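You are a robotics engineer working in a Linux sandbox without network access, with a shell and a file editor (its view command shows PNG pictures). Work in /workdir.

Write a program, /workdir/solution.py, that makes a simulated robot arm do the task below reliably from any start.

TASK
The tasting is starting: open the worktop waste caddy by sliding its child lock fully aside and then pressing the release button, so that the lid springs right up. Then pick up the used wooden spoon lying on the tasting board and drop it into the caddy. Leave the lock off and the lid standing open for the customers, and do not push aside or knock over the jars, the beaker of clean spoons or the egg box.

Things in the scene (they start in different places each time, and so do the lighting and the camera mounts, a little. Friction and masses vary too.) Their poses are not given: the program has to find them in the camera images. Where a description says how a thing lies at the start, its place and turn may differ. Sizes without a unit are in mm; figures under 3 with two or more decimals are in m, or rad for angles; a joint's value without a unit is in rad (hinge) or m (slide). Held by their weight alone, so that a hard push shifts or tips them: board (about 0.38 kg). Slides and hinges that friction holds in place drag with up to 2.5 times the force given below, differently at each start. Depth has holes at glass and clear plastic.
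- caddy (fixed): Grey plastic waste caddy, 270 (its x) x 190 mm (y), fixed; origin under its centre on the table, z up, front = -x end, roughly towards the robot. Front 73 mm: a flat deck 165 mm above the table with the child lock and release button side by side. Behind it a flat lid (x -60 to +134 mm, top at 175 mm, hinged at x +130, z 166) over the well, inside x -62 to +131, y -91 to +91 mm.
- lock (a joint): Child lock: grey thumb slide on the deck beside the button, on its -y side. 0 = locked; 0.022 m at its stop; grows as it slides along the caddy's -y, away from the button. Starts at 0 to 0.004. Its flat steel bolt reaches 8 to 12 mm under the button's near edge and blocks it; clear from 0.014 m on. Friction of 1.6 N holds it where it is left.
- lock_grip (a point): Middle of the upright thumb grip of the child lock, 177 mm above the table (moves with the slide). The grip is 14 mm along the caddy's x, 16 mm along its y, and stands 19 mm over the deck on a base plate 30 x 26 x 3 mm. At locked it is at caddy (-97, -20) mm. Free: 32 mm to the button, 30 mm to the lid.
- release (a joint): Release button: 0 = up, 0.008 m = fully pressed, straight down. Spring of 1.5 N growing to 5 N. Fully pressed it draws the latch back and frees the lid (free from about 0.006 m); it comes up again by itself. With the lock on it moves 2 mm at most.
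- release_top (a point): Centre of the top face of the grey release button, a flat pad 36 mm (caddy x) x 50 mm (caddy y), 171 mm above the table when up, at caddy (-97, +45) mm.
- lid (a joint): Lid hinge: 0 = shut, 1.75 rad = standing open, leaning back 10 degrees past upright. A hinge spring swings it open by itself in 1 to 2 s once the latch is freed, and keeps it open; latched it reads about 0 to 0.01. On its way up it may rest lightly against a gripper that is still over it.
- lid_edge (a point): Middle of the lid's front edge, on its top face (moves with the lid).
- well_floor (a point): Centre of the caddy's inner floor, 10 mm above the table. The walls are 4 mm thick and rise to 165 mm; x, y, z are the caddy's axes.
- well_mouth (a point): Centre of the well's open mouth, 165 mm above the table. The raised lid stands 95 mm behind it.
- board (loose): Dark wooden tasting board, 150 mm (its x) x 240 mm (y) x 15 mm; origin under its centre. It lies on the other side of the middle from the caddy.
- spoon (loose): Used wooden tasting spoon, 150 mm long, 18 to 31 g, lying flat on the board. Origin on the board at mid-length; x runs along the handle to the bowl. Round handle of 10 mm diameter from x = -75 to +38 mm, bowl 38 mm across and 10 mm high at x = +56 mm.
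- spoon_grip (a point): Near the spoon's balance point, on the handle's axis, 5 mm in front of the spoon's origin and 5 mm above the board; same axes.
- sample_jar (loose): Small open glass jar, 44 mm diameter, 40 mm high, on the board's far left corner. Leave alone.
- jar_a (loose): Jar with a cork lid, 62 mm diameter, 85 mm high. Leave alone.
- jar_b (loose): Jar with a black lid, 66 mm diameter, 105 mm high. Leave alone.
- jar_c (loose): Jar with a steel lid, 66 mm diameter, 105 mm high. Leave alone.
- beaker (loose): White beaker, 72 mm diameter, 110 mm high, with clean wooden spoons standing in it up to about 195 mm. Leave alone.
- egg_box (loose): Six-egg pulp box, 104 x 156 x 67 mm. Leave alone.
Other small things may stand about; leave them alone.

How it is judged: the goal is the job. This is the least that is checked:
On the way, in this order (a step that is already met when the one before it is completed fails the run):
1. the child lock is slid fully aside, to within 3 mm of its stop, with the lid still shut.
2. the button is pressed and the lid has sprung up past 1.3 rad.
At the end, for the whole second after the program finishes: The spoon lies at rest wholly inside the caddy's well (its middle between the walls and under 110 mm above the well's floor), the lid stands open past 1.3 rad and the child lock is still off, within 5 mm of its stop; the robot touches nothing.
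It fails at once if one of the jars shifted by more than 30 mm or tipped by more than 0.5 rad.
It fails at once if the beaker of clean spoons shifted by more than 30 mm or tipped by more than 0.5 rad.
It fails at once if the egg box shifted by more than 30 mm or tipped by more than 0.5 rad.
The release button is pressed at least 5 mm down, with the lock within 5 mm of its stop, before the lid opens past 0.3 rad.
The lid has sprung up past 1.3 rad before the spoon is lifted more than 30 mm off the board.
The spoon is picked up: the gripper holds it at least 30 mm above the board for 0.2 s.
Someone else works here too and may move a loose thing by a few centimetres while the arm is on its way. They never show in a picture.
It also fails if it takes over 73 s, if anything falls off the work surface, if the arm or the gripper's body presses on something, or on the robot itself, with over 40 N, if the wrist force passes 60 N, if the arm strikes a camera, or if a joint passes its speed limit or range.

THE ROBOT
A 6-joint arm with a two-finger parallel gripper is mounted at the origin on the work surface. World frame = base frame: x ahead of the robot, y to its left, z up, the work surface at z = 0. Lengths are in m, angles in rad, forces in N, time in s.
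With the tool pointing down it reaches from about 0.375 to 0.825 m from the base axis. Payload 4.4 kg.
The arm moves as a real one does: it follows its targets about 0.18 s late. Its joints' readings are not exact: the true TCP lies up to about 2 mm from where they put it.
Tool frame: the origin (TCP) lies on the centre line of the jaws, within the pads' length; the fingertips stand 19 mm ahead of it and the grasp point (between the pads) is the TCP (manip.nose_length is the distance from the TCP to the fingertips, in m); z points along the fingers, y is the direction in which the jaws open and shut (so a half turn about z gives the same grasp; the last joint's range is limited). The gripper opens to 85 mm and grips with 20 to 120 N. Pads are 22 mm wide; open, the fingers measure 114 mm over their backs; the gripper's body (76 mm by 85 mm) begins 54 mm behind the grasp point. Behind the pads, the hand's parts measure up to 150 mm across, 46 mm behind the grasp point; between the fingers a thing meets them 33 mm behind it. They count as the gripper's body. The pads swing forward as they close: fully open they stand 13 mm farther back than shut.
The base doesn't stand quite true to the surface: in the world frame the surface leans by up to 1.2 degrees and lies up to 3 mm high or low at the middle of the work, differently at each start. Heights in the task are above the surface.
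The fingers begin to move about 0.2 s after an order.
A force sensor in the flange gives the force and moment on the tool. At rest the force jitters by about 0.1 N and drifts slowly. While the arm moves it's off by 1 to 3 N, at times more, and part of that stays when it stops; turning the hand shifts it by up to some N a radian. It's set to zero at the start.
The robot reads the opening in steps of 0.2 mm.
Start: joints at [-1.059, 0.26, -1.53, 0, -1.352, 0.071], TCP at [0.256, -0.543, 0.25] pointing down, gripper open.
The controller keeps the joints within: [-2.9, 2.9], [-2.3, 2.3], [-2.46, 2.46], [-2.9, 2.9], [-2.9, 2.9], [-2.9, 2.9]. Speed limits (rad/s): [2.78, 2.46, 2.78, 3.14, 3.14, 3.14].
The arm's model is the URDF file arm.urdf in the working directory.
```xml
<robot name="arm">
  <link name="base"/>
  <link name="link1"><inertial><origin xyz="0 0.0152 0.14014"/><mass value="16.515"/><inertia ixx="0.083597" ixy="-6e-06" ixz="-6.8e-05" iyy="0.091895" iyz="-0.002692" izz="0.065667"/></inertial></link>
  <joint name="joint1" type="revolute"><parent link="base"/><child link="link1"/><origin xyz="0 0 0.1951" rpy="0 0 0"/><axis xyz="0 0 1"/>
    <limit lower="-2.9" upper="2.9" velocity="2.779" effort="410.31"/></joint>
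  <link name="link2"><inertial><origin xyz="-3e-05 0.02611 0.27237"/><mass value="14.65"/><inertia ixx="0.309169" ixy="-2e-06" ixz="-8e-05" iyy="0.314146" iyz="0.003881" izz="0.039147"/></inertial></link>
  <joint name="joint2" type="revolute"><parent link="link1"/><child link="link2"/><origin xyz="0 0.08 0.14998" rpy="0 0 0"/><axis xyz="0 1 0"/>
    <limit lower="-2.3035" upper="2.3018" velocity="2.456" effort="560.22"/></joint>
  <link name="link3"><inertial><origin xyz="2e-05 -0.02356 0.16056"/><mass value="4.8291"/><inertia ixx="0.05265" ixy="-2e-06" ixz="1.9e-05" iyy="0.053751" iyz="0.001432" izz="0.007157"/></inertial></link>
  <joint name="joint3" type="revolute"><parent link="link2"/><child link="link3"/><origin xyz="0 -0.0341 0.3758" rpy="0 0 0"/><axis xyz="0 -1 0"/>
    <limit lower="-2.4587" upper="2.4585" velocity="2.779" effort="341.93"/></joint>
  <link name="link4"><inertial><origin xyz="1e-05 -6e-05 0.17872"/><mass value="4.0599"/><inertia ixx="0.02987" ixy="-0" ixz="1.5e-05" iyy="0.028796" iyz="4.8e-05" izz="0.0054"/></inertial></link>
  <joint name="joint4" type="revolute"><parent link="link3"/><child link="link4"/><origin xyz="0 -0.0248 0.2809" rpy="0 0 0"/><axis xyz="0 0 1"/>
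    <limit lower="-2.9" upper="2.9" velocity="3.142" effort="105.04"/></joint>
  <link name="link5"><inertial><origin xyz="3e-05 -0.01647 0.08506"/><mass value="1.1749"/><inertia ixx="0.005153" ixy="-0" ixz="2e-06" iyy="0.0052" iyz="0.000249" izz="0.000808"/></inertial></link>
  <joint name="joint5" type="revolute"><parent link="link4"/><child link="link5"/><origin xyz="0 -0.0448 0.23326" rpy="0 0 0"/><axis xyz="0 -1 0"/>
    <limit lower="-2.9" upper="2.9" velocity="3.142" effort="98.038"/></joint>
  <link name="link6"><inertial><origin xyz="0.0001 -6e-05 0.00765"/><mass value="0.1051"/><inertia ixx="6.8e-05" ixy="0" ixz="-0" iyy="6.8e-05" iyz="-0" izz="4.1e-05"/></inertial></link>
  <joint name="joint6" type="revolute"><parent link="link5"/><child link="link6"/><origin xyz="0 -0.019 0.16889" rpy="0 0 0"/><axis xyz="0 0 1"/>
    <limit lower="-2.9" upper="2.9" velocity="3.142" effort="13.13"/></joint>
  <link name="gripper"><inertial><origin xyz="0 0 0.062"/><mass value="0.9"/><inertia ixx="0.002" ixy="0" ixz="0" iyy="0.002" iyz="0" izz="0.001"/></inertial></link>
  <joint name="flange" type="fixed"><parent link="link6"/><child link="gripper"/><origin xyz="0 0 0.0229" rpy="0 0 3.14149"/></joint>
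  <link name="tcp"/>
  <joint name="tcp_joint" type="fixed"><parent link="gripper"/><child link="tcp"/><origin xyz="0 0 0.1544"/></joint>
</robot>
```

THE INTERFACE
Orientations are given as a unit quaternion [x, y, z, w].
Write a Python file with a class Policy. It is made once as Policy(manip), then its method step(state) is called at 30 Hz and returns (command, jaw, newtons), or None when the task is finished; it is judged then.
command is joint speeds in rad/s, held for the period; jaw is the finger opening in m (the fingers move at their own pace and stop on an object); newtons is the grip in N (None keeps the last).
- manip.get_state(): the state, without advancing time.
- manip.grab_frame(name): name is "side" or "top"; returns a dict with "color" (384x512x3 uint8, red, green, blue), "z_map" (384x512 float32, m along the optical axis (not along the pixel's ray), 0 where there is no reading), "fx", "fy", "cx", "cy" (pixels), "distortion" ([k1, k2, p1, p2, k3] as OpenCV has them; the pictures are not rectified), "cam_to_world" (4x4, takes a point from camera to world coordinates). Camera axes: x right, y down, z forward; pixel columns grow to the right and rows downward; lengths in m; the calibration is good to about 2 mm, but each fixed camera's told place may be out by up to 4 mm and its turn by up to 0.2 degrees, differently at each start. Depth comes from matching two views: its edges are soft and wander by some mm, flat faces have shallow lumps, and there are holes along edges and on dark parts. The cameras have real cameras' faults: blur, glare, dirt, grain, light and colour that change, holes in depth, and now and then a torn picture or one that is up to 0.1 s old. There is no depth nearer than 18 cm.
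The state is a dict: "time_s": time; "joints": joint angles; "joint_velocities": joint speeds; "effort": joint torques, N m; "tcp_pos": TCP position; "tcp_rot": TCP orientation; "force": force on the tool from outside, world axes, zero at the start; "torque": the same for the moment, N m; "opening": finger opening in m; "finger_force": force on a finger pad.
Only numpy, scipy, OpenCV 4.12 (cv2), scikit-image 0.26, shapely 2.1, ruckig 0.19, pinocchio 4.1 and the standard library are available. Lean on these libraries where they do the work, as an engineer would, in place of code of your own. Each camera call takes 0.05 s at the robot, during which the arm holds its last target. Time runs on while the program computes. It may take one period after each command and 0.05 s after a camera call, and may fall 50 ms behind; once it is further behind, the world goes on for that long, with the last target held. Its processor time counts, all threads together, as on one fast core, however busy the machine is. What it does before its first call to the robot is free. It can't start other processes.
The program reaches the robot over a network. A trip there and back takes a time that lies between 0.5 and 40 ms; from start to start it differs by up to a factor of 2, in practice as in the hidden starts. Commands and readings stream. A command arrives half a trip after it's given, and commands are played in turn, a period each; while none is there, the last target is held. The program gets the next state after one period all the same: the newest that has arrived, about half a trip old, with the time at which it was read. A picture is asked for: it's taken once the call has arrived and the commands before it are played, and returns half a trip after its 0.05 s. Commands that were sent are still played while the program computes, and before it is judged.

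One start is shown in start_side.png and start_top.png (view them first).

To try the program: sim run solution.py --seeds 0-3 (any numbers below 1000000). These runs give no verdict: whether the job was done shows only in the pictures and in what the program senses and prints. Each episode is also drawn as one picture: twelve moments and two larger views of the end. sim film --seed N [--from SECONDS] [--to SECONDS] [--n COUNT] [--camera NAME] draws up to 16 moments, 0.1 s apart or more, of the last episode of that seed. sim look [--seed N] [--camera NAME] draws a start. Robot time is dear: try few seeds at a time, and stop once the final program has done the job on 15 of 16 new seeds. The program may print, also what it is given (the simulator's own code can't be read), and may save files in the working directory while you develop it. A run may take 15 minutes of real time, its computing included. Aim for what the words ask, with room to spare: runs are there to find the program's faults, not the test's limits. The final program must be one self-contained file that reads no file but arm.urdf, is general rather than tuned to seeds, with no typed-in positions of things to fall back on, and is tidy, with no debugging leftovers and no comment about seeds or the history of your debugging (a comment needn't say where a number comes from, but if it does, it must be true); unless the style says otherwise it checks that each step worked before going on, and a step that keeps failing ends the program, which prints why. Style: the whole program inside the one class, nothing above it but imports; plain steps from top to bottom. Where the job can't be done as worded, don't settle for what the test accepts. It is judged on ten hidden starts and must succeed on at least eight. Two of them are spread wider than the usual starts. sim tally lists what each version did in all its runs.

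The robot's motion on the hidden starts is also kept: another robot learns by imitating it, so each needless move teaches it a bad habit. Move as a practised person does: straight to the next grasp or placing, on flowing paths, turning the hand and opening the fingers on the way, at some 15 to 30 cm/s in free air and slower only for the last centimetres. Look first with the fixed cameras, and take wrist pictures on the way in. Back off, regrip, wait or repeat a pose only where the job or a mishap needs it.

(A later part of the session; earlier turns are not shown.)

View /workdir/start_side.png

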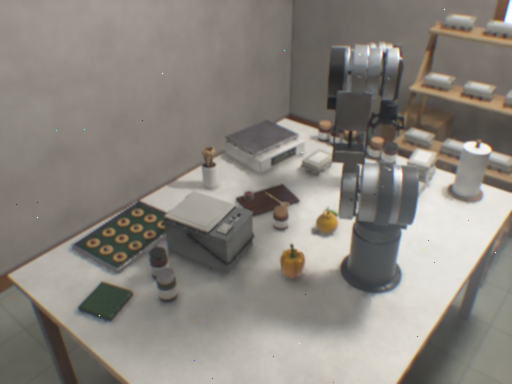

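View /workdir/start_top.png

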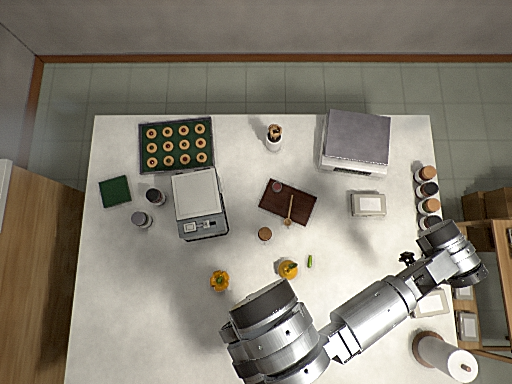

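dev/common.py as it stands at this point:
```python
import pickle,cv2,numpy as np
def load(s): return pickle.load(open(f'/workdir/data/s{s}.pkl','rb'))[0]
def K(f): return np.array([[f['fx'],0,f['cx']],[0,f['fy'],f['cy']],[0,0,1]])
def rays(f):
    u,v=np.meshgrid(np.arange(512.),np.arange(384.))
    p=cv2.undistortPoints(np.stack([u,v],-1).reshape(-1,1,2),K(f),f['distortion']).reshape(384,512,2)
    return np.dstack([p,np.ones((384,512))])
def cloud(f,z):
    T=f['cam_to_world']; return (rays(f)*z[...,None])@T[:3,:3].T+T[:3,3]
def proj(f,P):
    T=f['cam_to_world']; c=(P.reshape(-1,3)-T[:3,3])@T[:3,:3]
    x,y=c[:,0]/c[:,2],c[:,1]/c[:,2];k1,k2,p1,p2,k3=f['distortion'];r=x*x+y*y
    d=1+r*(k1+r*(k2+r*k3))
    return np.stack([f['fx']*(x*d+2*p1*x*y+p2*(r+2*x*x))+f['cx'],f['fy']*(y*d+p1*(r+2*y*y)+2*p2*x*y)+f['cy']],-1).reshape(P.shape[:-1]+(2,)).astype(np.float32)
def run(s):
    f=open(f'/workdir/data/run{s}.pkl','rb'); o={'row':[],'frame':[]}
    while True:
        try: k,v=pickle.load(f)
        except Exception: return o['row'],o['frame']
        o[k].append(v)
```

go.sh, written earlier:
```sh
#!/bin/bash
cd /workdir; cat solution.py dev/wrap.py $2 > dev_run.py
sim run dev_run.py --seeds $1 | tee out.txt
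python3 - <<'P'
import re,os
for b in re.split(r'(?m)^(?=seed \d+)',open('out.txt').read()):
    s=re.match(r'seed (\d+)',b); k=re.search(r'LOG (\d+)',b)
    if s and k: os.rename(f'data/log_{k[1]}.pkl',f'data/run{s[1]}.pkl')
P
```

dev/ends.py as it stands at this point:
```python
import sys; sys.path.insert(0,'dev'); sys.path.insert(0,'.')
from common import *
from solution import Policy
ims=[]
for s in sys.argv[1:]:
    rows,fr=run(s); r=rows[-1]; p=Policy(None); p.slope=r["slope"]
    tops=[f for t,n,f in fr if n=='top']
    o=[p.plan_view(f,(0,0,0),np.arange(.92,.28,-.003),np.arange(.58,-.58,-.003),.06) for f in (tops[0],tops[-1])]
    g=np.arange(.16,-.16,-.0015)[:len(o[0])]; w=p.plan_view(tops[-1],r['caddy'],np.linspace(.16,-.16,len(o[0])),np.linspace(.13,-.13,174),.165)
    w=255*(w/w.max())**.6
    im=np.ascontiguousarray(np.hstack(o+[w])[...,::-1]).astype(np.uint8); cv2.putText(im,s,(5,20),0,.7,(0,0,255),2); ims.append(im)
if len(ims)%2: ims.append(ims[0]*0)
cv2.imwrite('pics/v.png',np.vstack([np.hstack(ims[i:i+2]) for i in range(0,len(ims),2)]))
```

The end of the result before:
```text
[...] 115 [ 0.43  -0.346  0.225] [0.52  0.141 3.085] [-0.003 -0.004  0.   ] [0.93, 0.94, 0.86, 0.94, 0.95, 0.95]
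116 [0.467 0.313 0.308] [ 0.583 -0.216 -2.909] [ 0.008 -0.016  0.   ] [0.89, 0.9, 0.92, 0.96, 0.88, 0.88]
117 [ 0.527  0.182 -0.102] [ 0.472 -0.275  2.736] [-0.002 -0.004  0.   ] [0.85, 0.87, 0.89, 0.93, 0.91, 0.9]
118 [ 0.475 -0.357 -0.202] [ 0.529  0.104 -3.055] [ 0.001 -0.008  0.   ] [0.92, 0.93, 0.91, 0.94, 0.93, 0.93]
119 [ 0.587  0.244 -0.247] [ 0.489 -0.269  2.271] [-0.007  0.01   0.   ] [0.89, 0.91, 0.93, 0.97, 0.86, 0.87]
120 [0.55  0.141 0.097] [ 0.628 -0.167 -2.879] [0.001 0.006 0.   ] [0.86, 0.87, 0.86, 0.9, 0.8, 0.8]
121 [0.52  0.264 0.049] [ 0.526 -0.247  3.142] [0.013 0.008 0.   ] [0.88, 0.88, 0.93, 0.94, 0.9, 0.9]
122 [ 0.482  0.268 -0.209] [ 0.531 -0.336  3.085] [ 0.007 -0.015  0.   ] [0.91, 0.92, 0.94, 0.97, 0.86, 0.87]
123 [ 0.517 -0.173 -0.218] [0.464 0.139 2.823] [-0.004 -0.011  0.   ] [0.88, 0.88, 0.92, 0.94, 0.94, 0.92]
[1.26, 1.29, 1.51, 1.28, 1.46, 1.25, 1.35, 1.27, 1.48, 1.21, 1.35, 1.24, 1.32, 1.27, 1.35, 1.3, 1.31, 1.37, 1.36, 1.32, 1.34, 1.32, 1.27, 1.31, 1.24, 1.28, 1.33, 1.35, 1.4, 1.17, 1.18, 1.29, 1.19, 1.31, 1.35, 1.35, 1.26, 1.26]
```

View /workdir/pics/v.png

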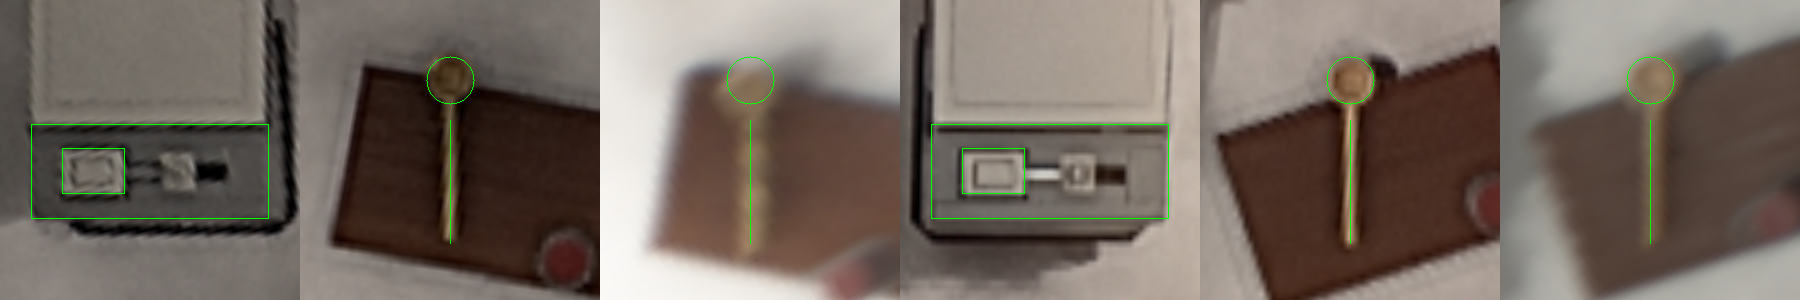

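```bash
cd /workdir; dev/go.sh 110 dev/x1.py | grep -v "LOG\|drawn"; python3 dev/ends.py 110; python3 - <<'E'
import sys; sys.path.insert(0,'dev')
from common import *
rows,_=run(110); t=np.array([r['time_s'] for r in rows]); P=np.array([r['hand'][:3] for r in rows]); F=np.array([np.linalg.norm(r['force']) for r in rows]); O=np.array([r['opening'] for r in rows])
v=np.linalg.norm(np.gradient(P,t,axis=0),axis=1)
top=cv2.imread('pics/v.png'); im=np.full((420,top.shape[1],3),255,np.uint8)
for k in range(5): cv2.line(im,(0,400-k*100),(2000,400-k*100),(220,220,220))
for k in range(22): cv2.line(im,(k*90,0),(k*90,420),(220,220,220)); cv2.putText(im,str(k),(k*90+2,415),0,.4,(0,0,0))
for y,c in ((v*1000,(0,0,0)),(P[:,2]*1000,(255,0,0)),(F*5,(0,0,255)),(O*1000,(0,160,0))): cv2.polylines(im,[np.c_[t*90,400-y].astype(np.int32)],False,c,2)
cv2.imwrite('pics/v.png',np.vstack([top,im]))
E
```

View /workdir/pics/v.png

```text
seed 110: ran (18.17 s, 0.11 s of it while the program computed)
  peaks (forces smoothed over 0.04 s; joint_speed as a share of its limit): {'wrist_N': 28.06, 'joint_speed': 0.35}
  printed:
    feel 4.2 [array([-97.5,  -2.3, 177.4]), array([-97.1, -22.4, 177.2])] True
    feel 6.3 [array([-93.6,  44.5, 173.1]), array([-92.6,  44.8, 164.9])] True
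    watch top False [0. 0. 0.] 0.96
    watch side False [0. 0. 0.] 0.87
    feel 10.2 [array([-66.3, 317.7,  15.1]), array([-66.3, 317.7,  15.1])] True
    Done: the lock is off, the lid is up and the spoon was let go inside the well.
    END 15.47
1 run
```

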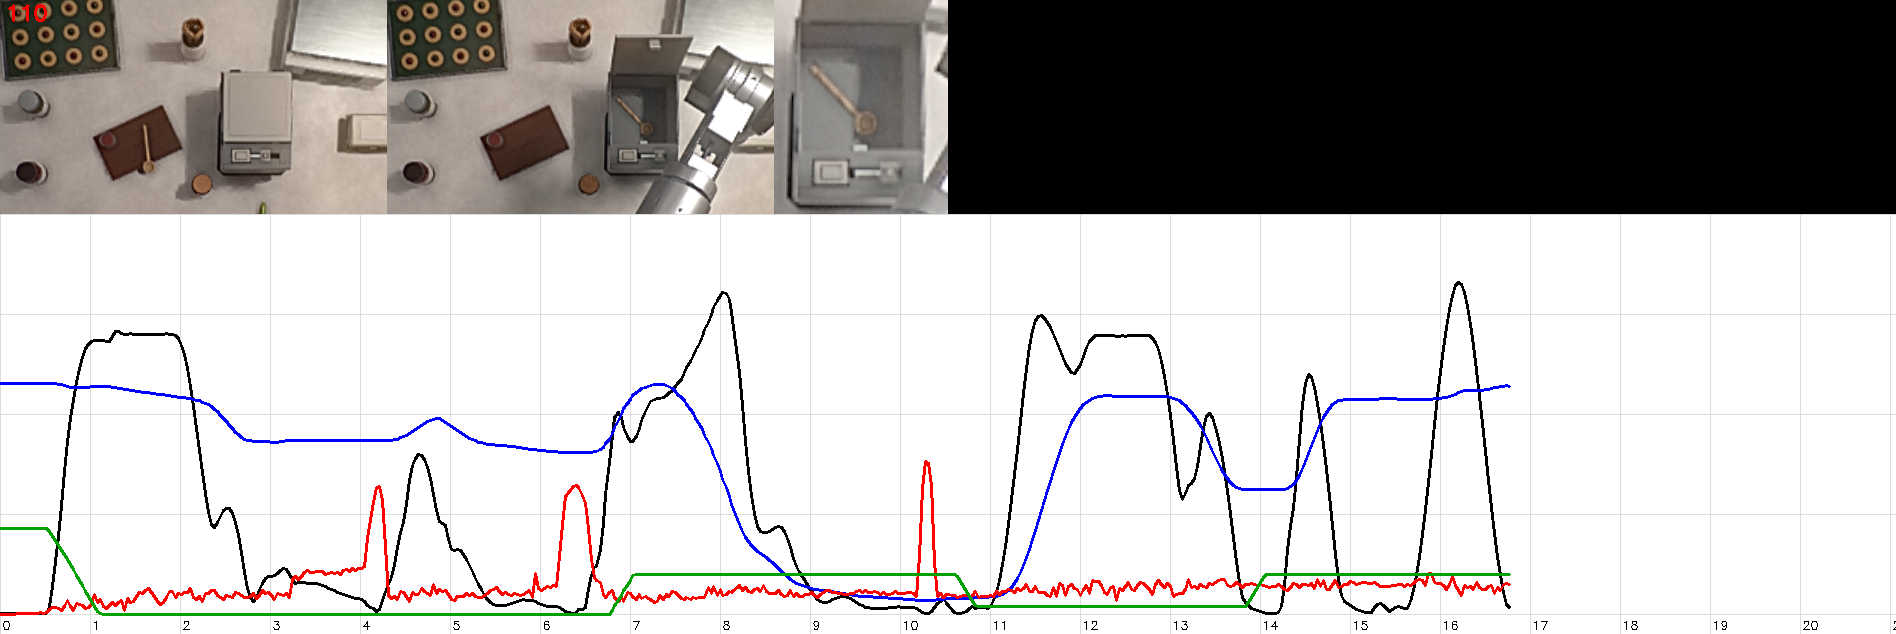

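```bash
cd /workdir; sim run solution.py --seeds 2000-2007 | tee fin1.txt | grep -v "printed"
cat > dev/mont.py <<'E'
import re,sys,cv2,numpy as np
ims=[]
for s,f in re.findall(r'seed (\d+) drawn, picture: (\S+)',open(sys.argv[1]).read()):
    im=cv2.imread(f); o=np.hstack([cv2.resize(im[:225,:300],(400,300)),cv2.resize(im[675:],(1200,450))[75:375,50:560],im[750:1050,620:1080]]); cv2.putText(o,s,(5,290),0,.8,(0,0,255),2); ims.append(cv2.resize(o,None,fx=.75,fy=.75,interpolation=cv2.INTER_AREA))
cv2.imwrite('pics/v.png',np.vstack([np.hstack(ims[i:i+2]) for i in range(0,len(ims),2)]))
E
python3 dev/mont.py fin1.txt
```

View /workdir/pics/v.png

```text
seed 2000: ran (17.03 s, 0.1 s of it while the program computed)
  peaks (forces smoothed over 0.04 s; joint_speed as a share of its limit): {'wrist_N': 27.19, 'joint_speed': 0.25}
    Done: the lock is off, the lid is up and the spoon was let go inside the well.
seed 2001: ran (18.23 s, 0.1 s of it while the program computed)
  peaks (forces smoothed over 0.04 s; joint_speed as a share of its limit): {'wrist_N': 26.16, 'joint_speed': 0.36}
    Done: the lock is off, the lid is up and the spoon was let go inside the well.
seed 2002: ran (18.17 s, 0.1 s of it while the program computed)
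  peaks (forces smoothed over 0.04 s; joint_speed as a share of its limit): {'wrist_N': 25.51, 'joint_speed': 0.31}
    Done: the lock is off, the lid is up and the spoon was let go inside the well.
seed 2003: ran (18.12 s, 0.11 s of it while the program computed)
  peaks (forces smoothed over 0.04 s; joint_speed as a share of its limit): {'wrist_N': 26.44, 'joint_speed': 0.37}
    Done: the lock is off, the lid is up and the spoon was let go inside the well.
seed 2004: ran (17.23 s, 0.1 s of it while the program computed)
  peaks (forces smoothed over 0.04 s; joint_speed as a share of its limit): {'wrist_N': 33.89, 'joint_speed': 0.37}
    Done: the lock is off, the lid is up and the spoon was let go inside the well.
seed 2005: ran (21.15 s, 0.1 s of it while the program computed)
  peaks (forces smoothed over 0.04 s; joint_speed as a share of its limit): {'wrist_N': 24.72, 'joint_speed': 0.33}
    Done: the lock is off, the lid is up and the spoon was let go inside the well.
seed 2006: ran (19.63 s, 0.11 s of it while the program computed)
  peaks (forces smoothed over 0.04 s; joint_speed as a share of its limit): {'wrist_N': 27.6, 'joint_speed': 0.28}
    Done: the lock is off, the lid is up and the spoon was let go inside the well.
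seed 2007: ran (17.16 s, 0.1 s of it while the program computed)
  peaks (forces smoothed over 0.04 s; joint_speed as a share of its limit): {'wrist_N': 22.72, 'joint_speed': 0.3}
    Done: the lock is off, the lid is up and the spoon was let go inside the well.
seed 2000 drawn, picture: /workdir/pics/film_68_2000.png
seed 2001 drawn, picture: /workdir/pics/film_68_2001.png
seed 2002 drawn, picture: /workdir/pics/film_68_2002.png
seed 2003 drawn, picture: /workdir/pics/film_68_2003.png
seed 2004 drawn, picture: /workdir/pics/film_68_2004.png
seed 2005 drawn, picture: /workdir/pics/film_68_2005.png
seed 2006 drawn, picture: /workdir/pics/film_68_2006.png
seed 2007 drawn, picture: /workdir/pics/film_68_2007.png
8 run
```

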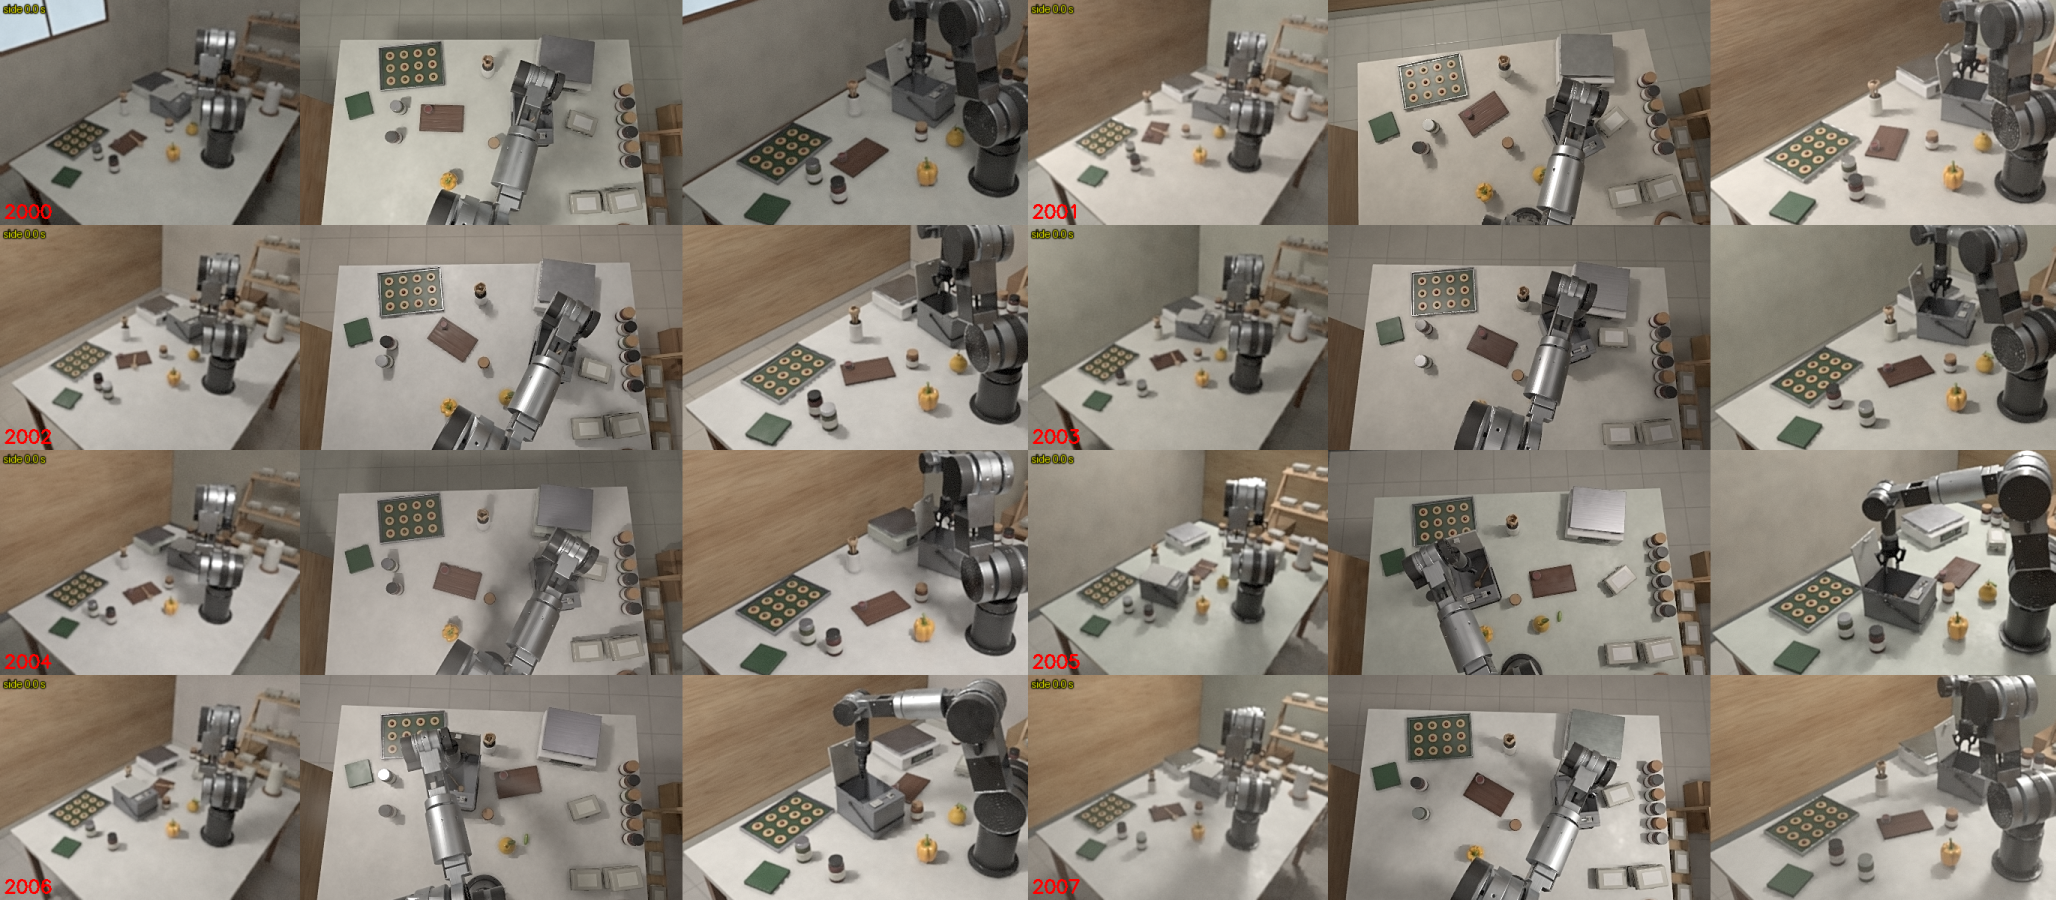

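```bash
cd /workdir; sim run solution.py --seeds 2008-2015 | tee fin2.txt | grep -v "printed\|drawn"; python3 dev/mont.py fin2.txt; sim tally | tail -30
```

View /workdir/pics/v.png

```text
seed 2008: ran (17.27 s, 0.1 s of it while the program computed)
  peaks (forces smoothed over 0.04 s; joint_speed as a share of its limit): {'wrist_N': 26.1, 'joint_speed': 0.24}
    Done: the lock is off, the lid is up and the spoon was let go inside the well.
seed 2009: ran (19.62 s, 0.12 s of it while the program computed)
  peaks (forces smoothed over 0.04 s; joint_speed as a share of its limit): {'wrist_N': 23.63, 'joint_speed': 0.27}
    Done: the lock is off, the lid is up and the spoon was let go inside the well.
seed 2010: ran (20.62 s, 0.12 s of it while the program computed)
  peaks (forces smoothed over 0.04 s; joint_speed as a share of its limit): {'wrist_N': 26.89, 'joint_speed': 0.27}
    Done: the lock is off, the lid is up and the spoon was let go inside the well.
seed 2011: ran (17.75 s, 0.12 s of it while the program computed)
  peaks (forces smoothed over 0.04 s; joint_speed as a share of its limit): {'wrist_N': 29.3, 'joint_speed': 0.28}
    Done: the lock is off, the lid is up and the spoon was let go inside the well.
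seed 2012: ran (19.77 s, 0.11 s of it while the program computed)
  peaks (forces smoothed over 0.04 s; joint_speed as a share of its limit): {'wrist_N': 23.75, 'joint_speed': 0.27}
    Done: the lock is off, the lid is up and the spoon was let go inside the well.
seed 2013: ran (16.07 s, 0.11 s of it while the program computed)
  peaks (forces smoothed over 0.04 s; joint_speed as a share of its limit): {'wrist_N': 24.83, 'joint_speed': 0.31}
    Done: the lock is off, the lid is up and the spoon was let go inside the well.
seed 2014: ran (19.06 s, 0.09 s of it while the program computed)
  peaks (forces smoothed over 0.04 s; joint_speed as a share of its limit): {'wrist_N': 25.89, 'joint_speed': 0.29}
    Done: the lock is off, the lid is up and the spoon was let go inside the well.
seed 2015: ran (19.03 s, 0.1 s of it while the program computed)
  peaks (forces smoothed over 0.04 s; joint_speed as a share of its limit): {'wrist_N': 25.02, 'joint_speed': 0.39}
    Done: the lock is off, the lid is up and the spoon was let go inside the well.
8 run
versions 1-1: 2 runs
version 2, dev/capture.py: 10 runs, on seeds 2-11; peak wrist force 0 N, highest fall 0 mm
version 3, dev_run.py: 1 runs, on seeds 0; peak wrist force 61 N, highest fall 0 mm
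version 4, dev_run.py: 1 runs, on seeds 0; peak wrist force 60 N, highest fall 0 mm
version 5, dev_run.py: 2 runs, on seeds 0-1; peak wrist force 63 N, highest fall 0 mm
version 6, dev_run.py: 2 runs, on seeds 0-1; peak wrist force 42 N, highest fall 89 mm
version 7, dev_run.py: 6 runs, on seeds 2-7; peak wrist force 33 N, highest fall 101 mm
version 8, dev_run.py: 7 runs, on seeds 2,8-13; peak wrist force 26 N, highest fall 100 mm
version 9, dev_run.py: 3 runs, on seeds 0,2-3; peak wrist force 33 N, highest fall 89 mm
version 10, dev_run.py: 1 runs, on seeds 5; peak wrist force 28 N, highest fall 89 mm
version 11, dev_run.py: 24 runs, on seeds 100-123; peak wrist force 0 N, highest fall 0 mm
version 12, dev_run.py: 1 runs, on seeds 110; peak wrist force 28 N, highest fall 79 mm
version 13, solution.py as it stands: 16 runs, on seeds 2000-2015; peak wrist force 34 N, highest fall 90 mm
```

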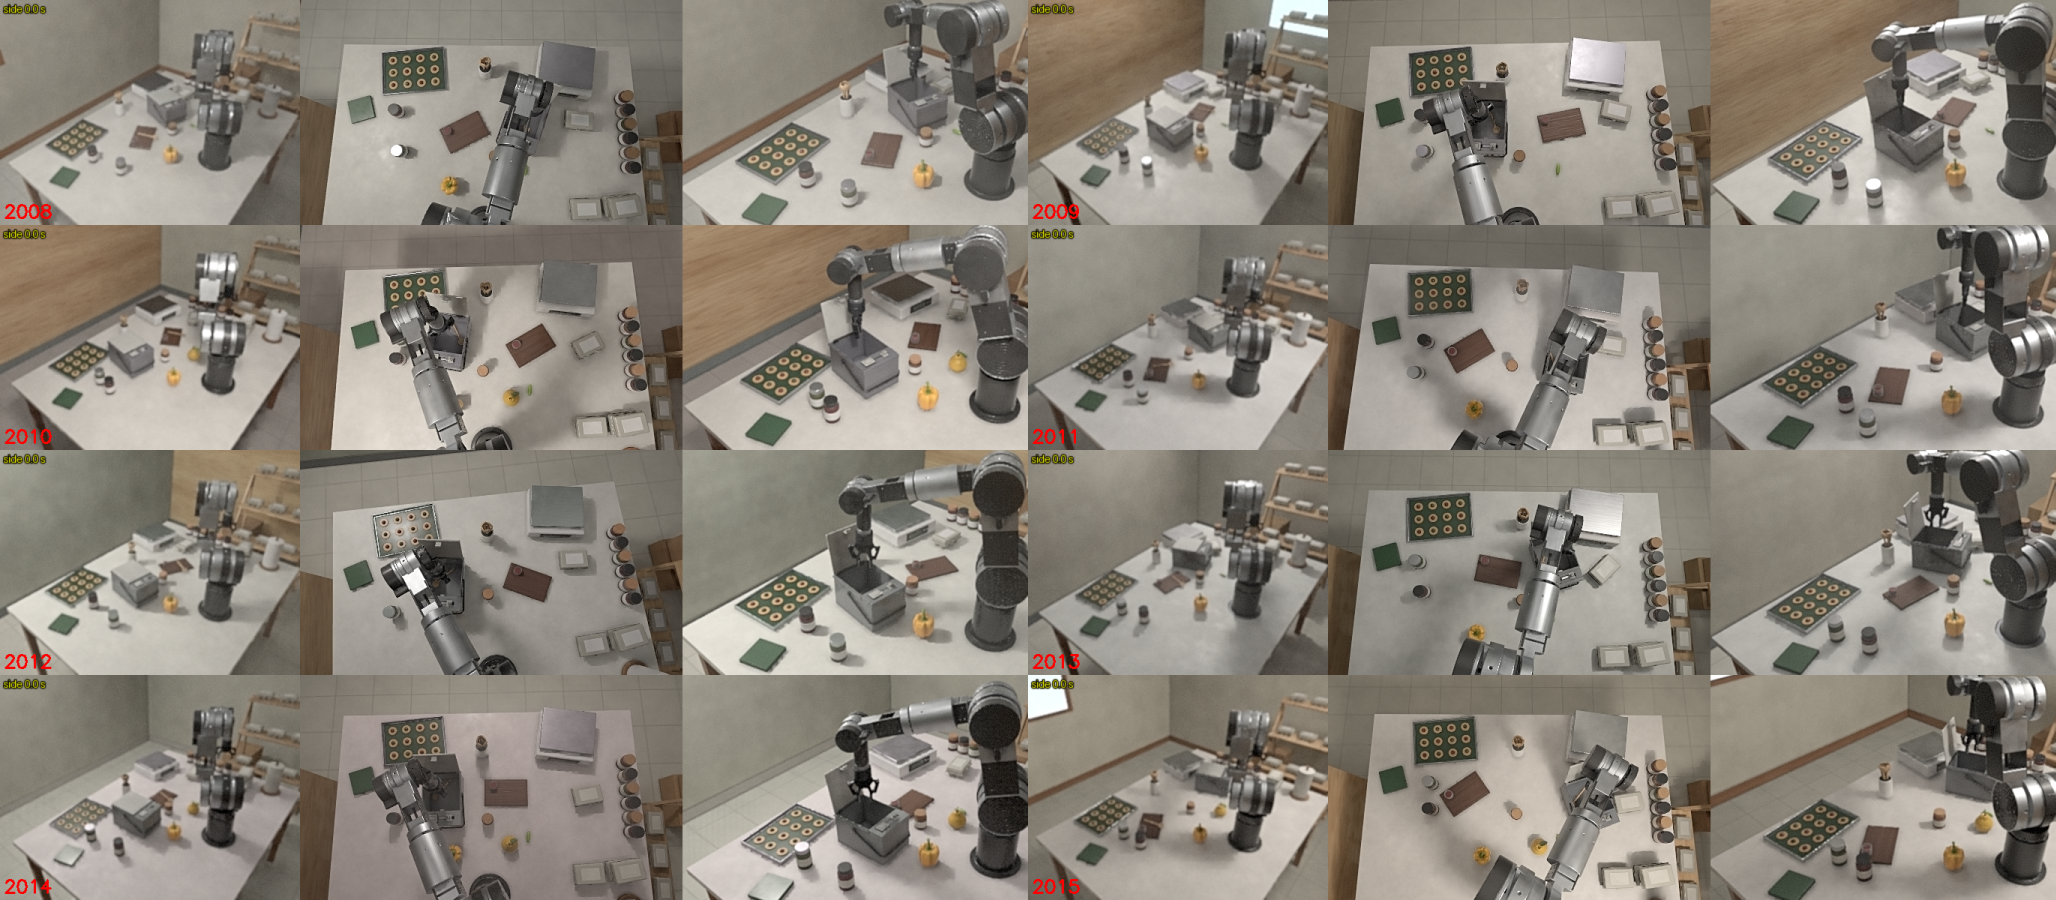

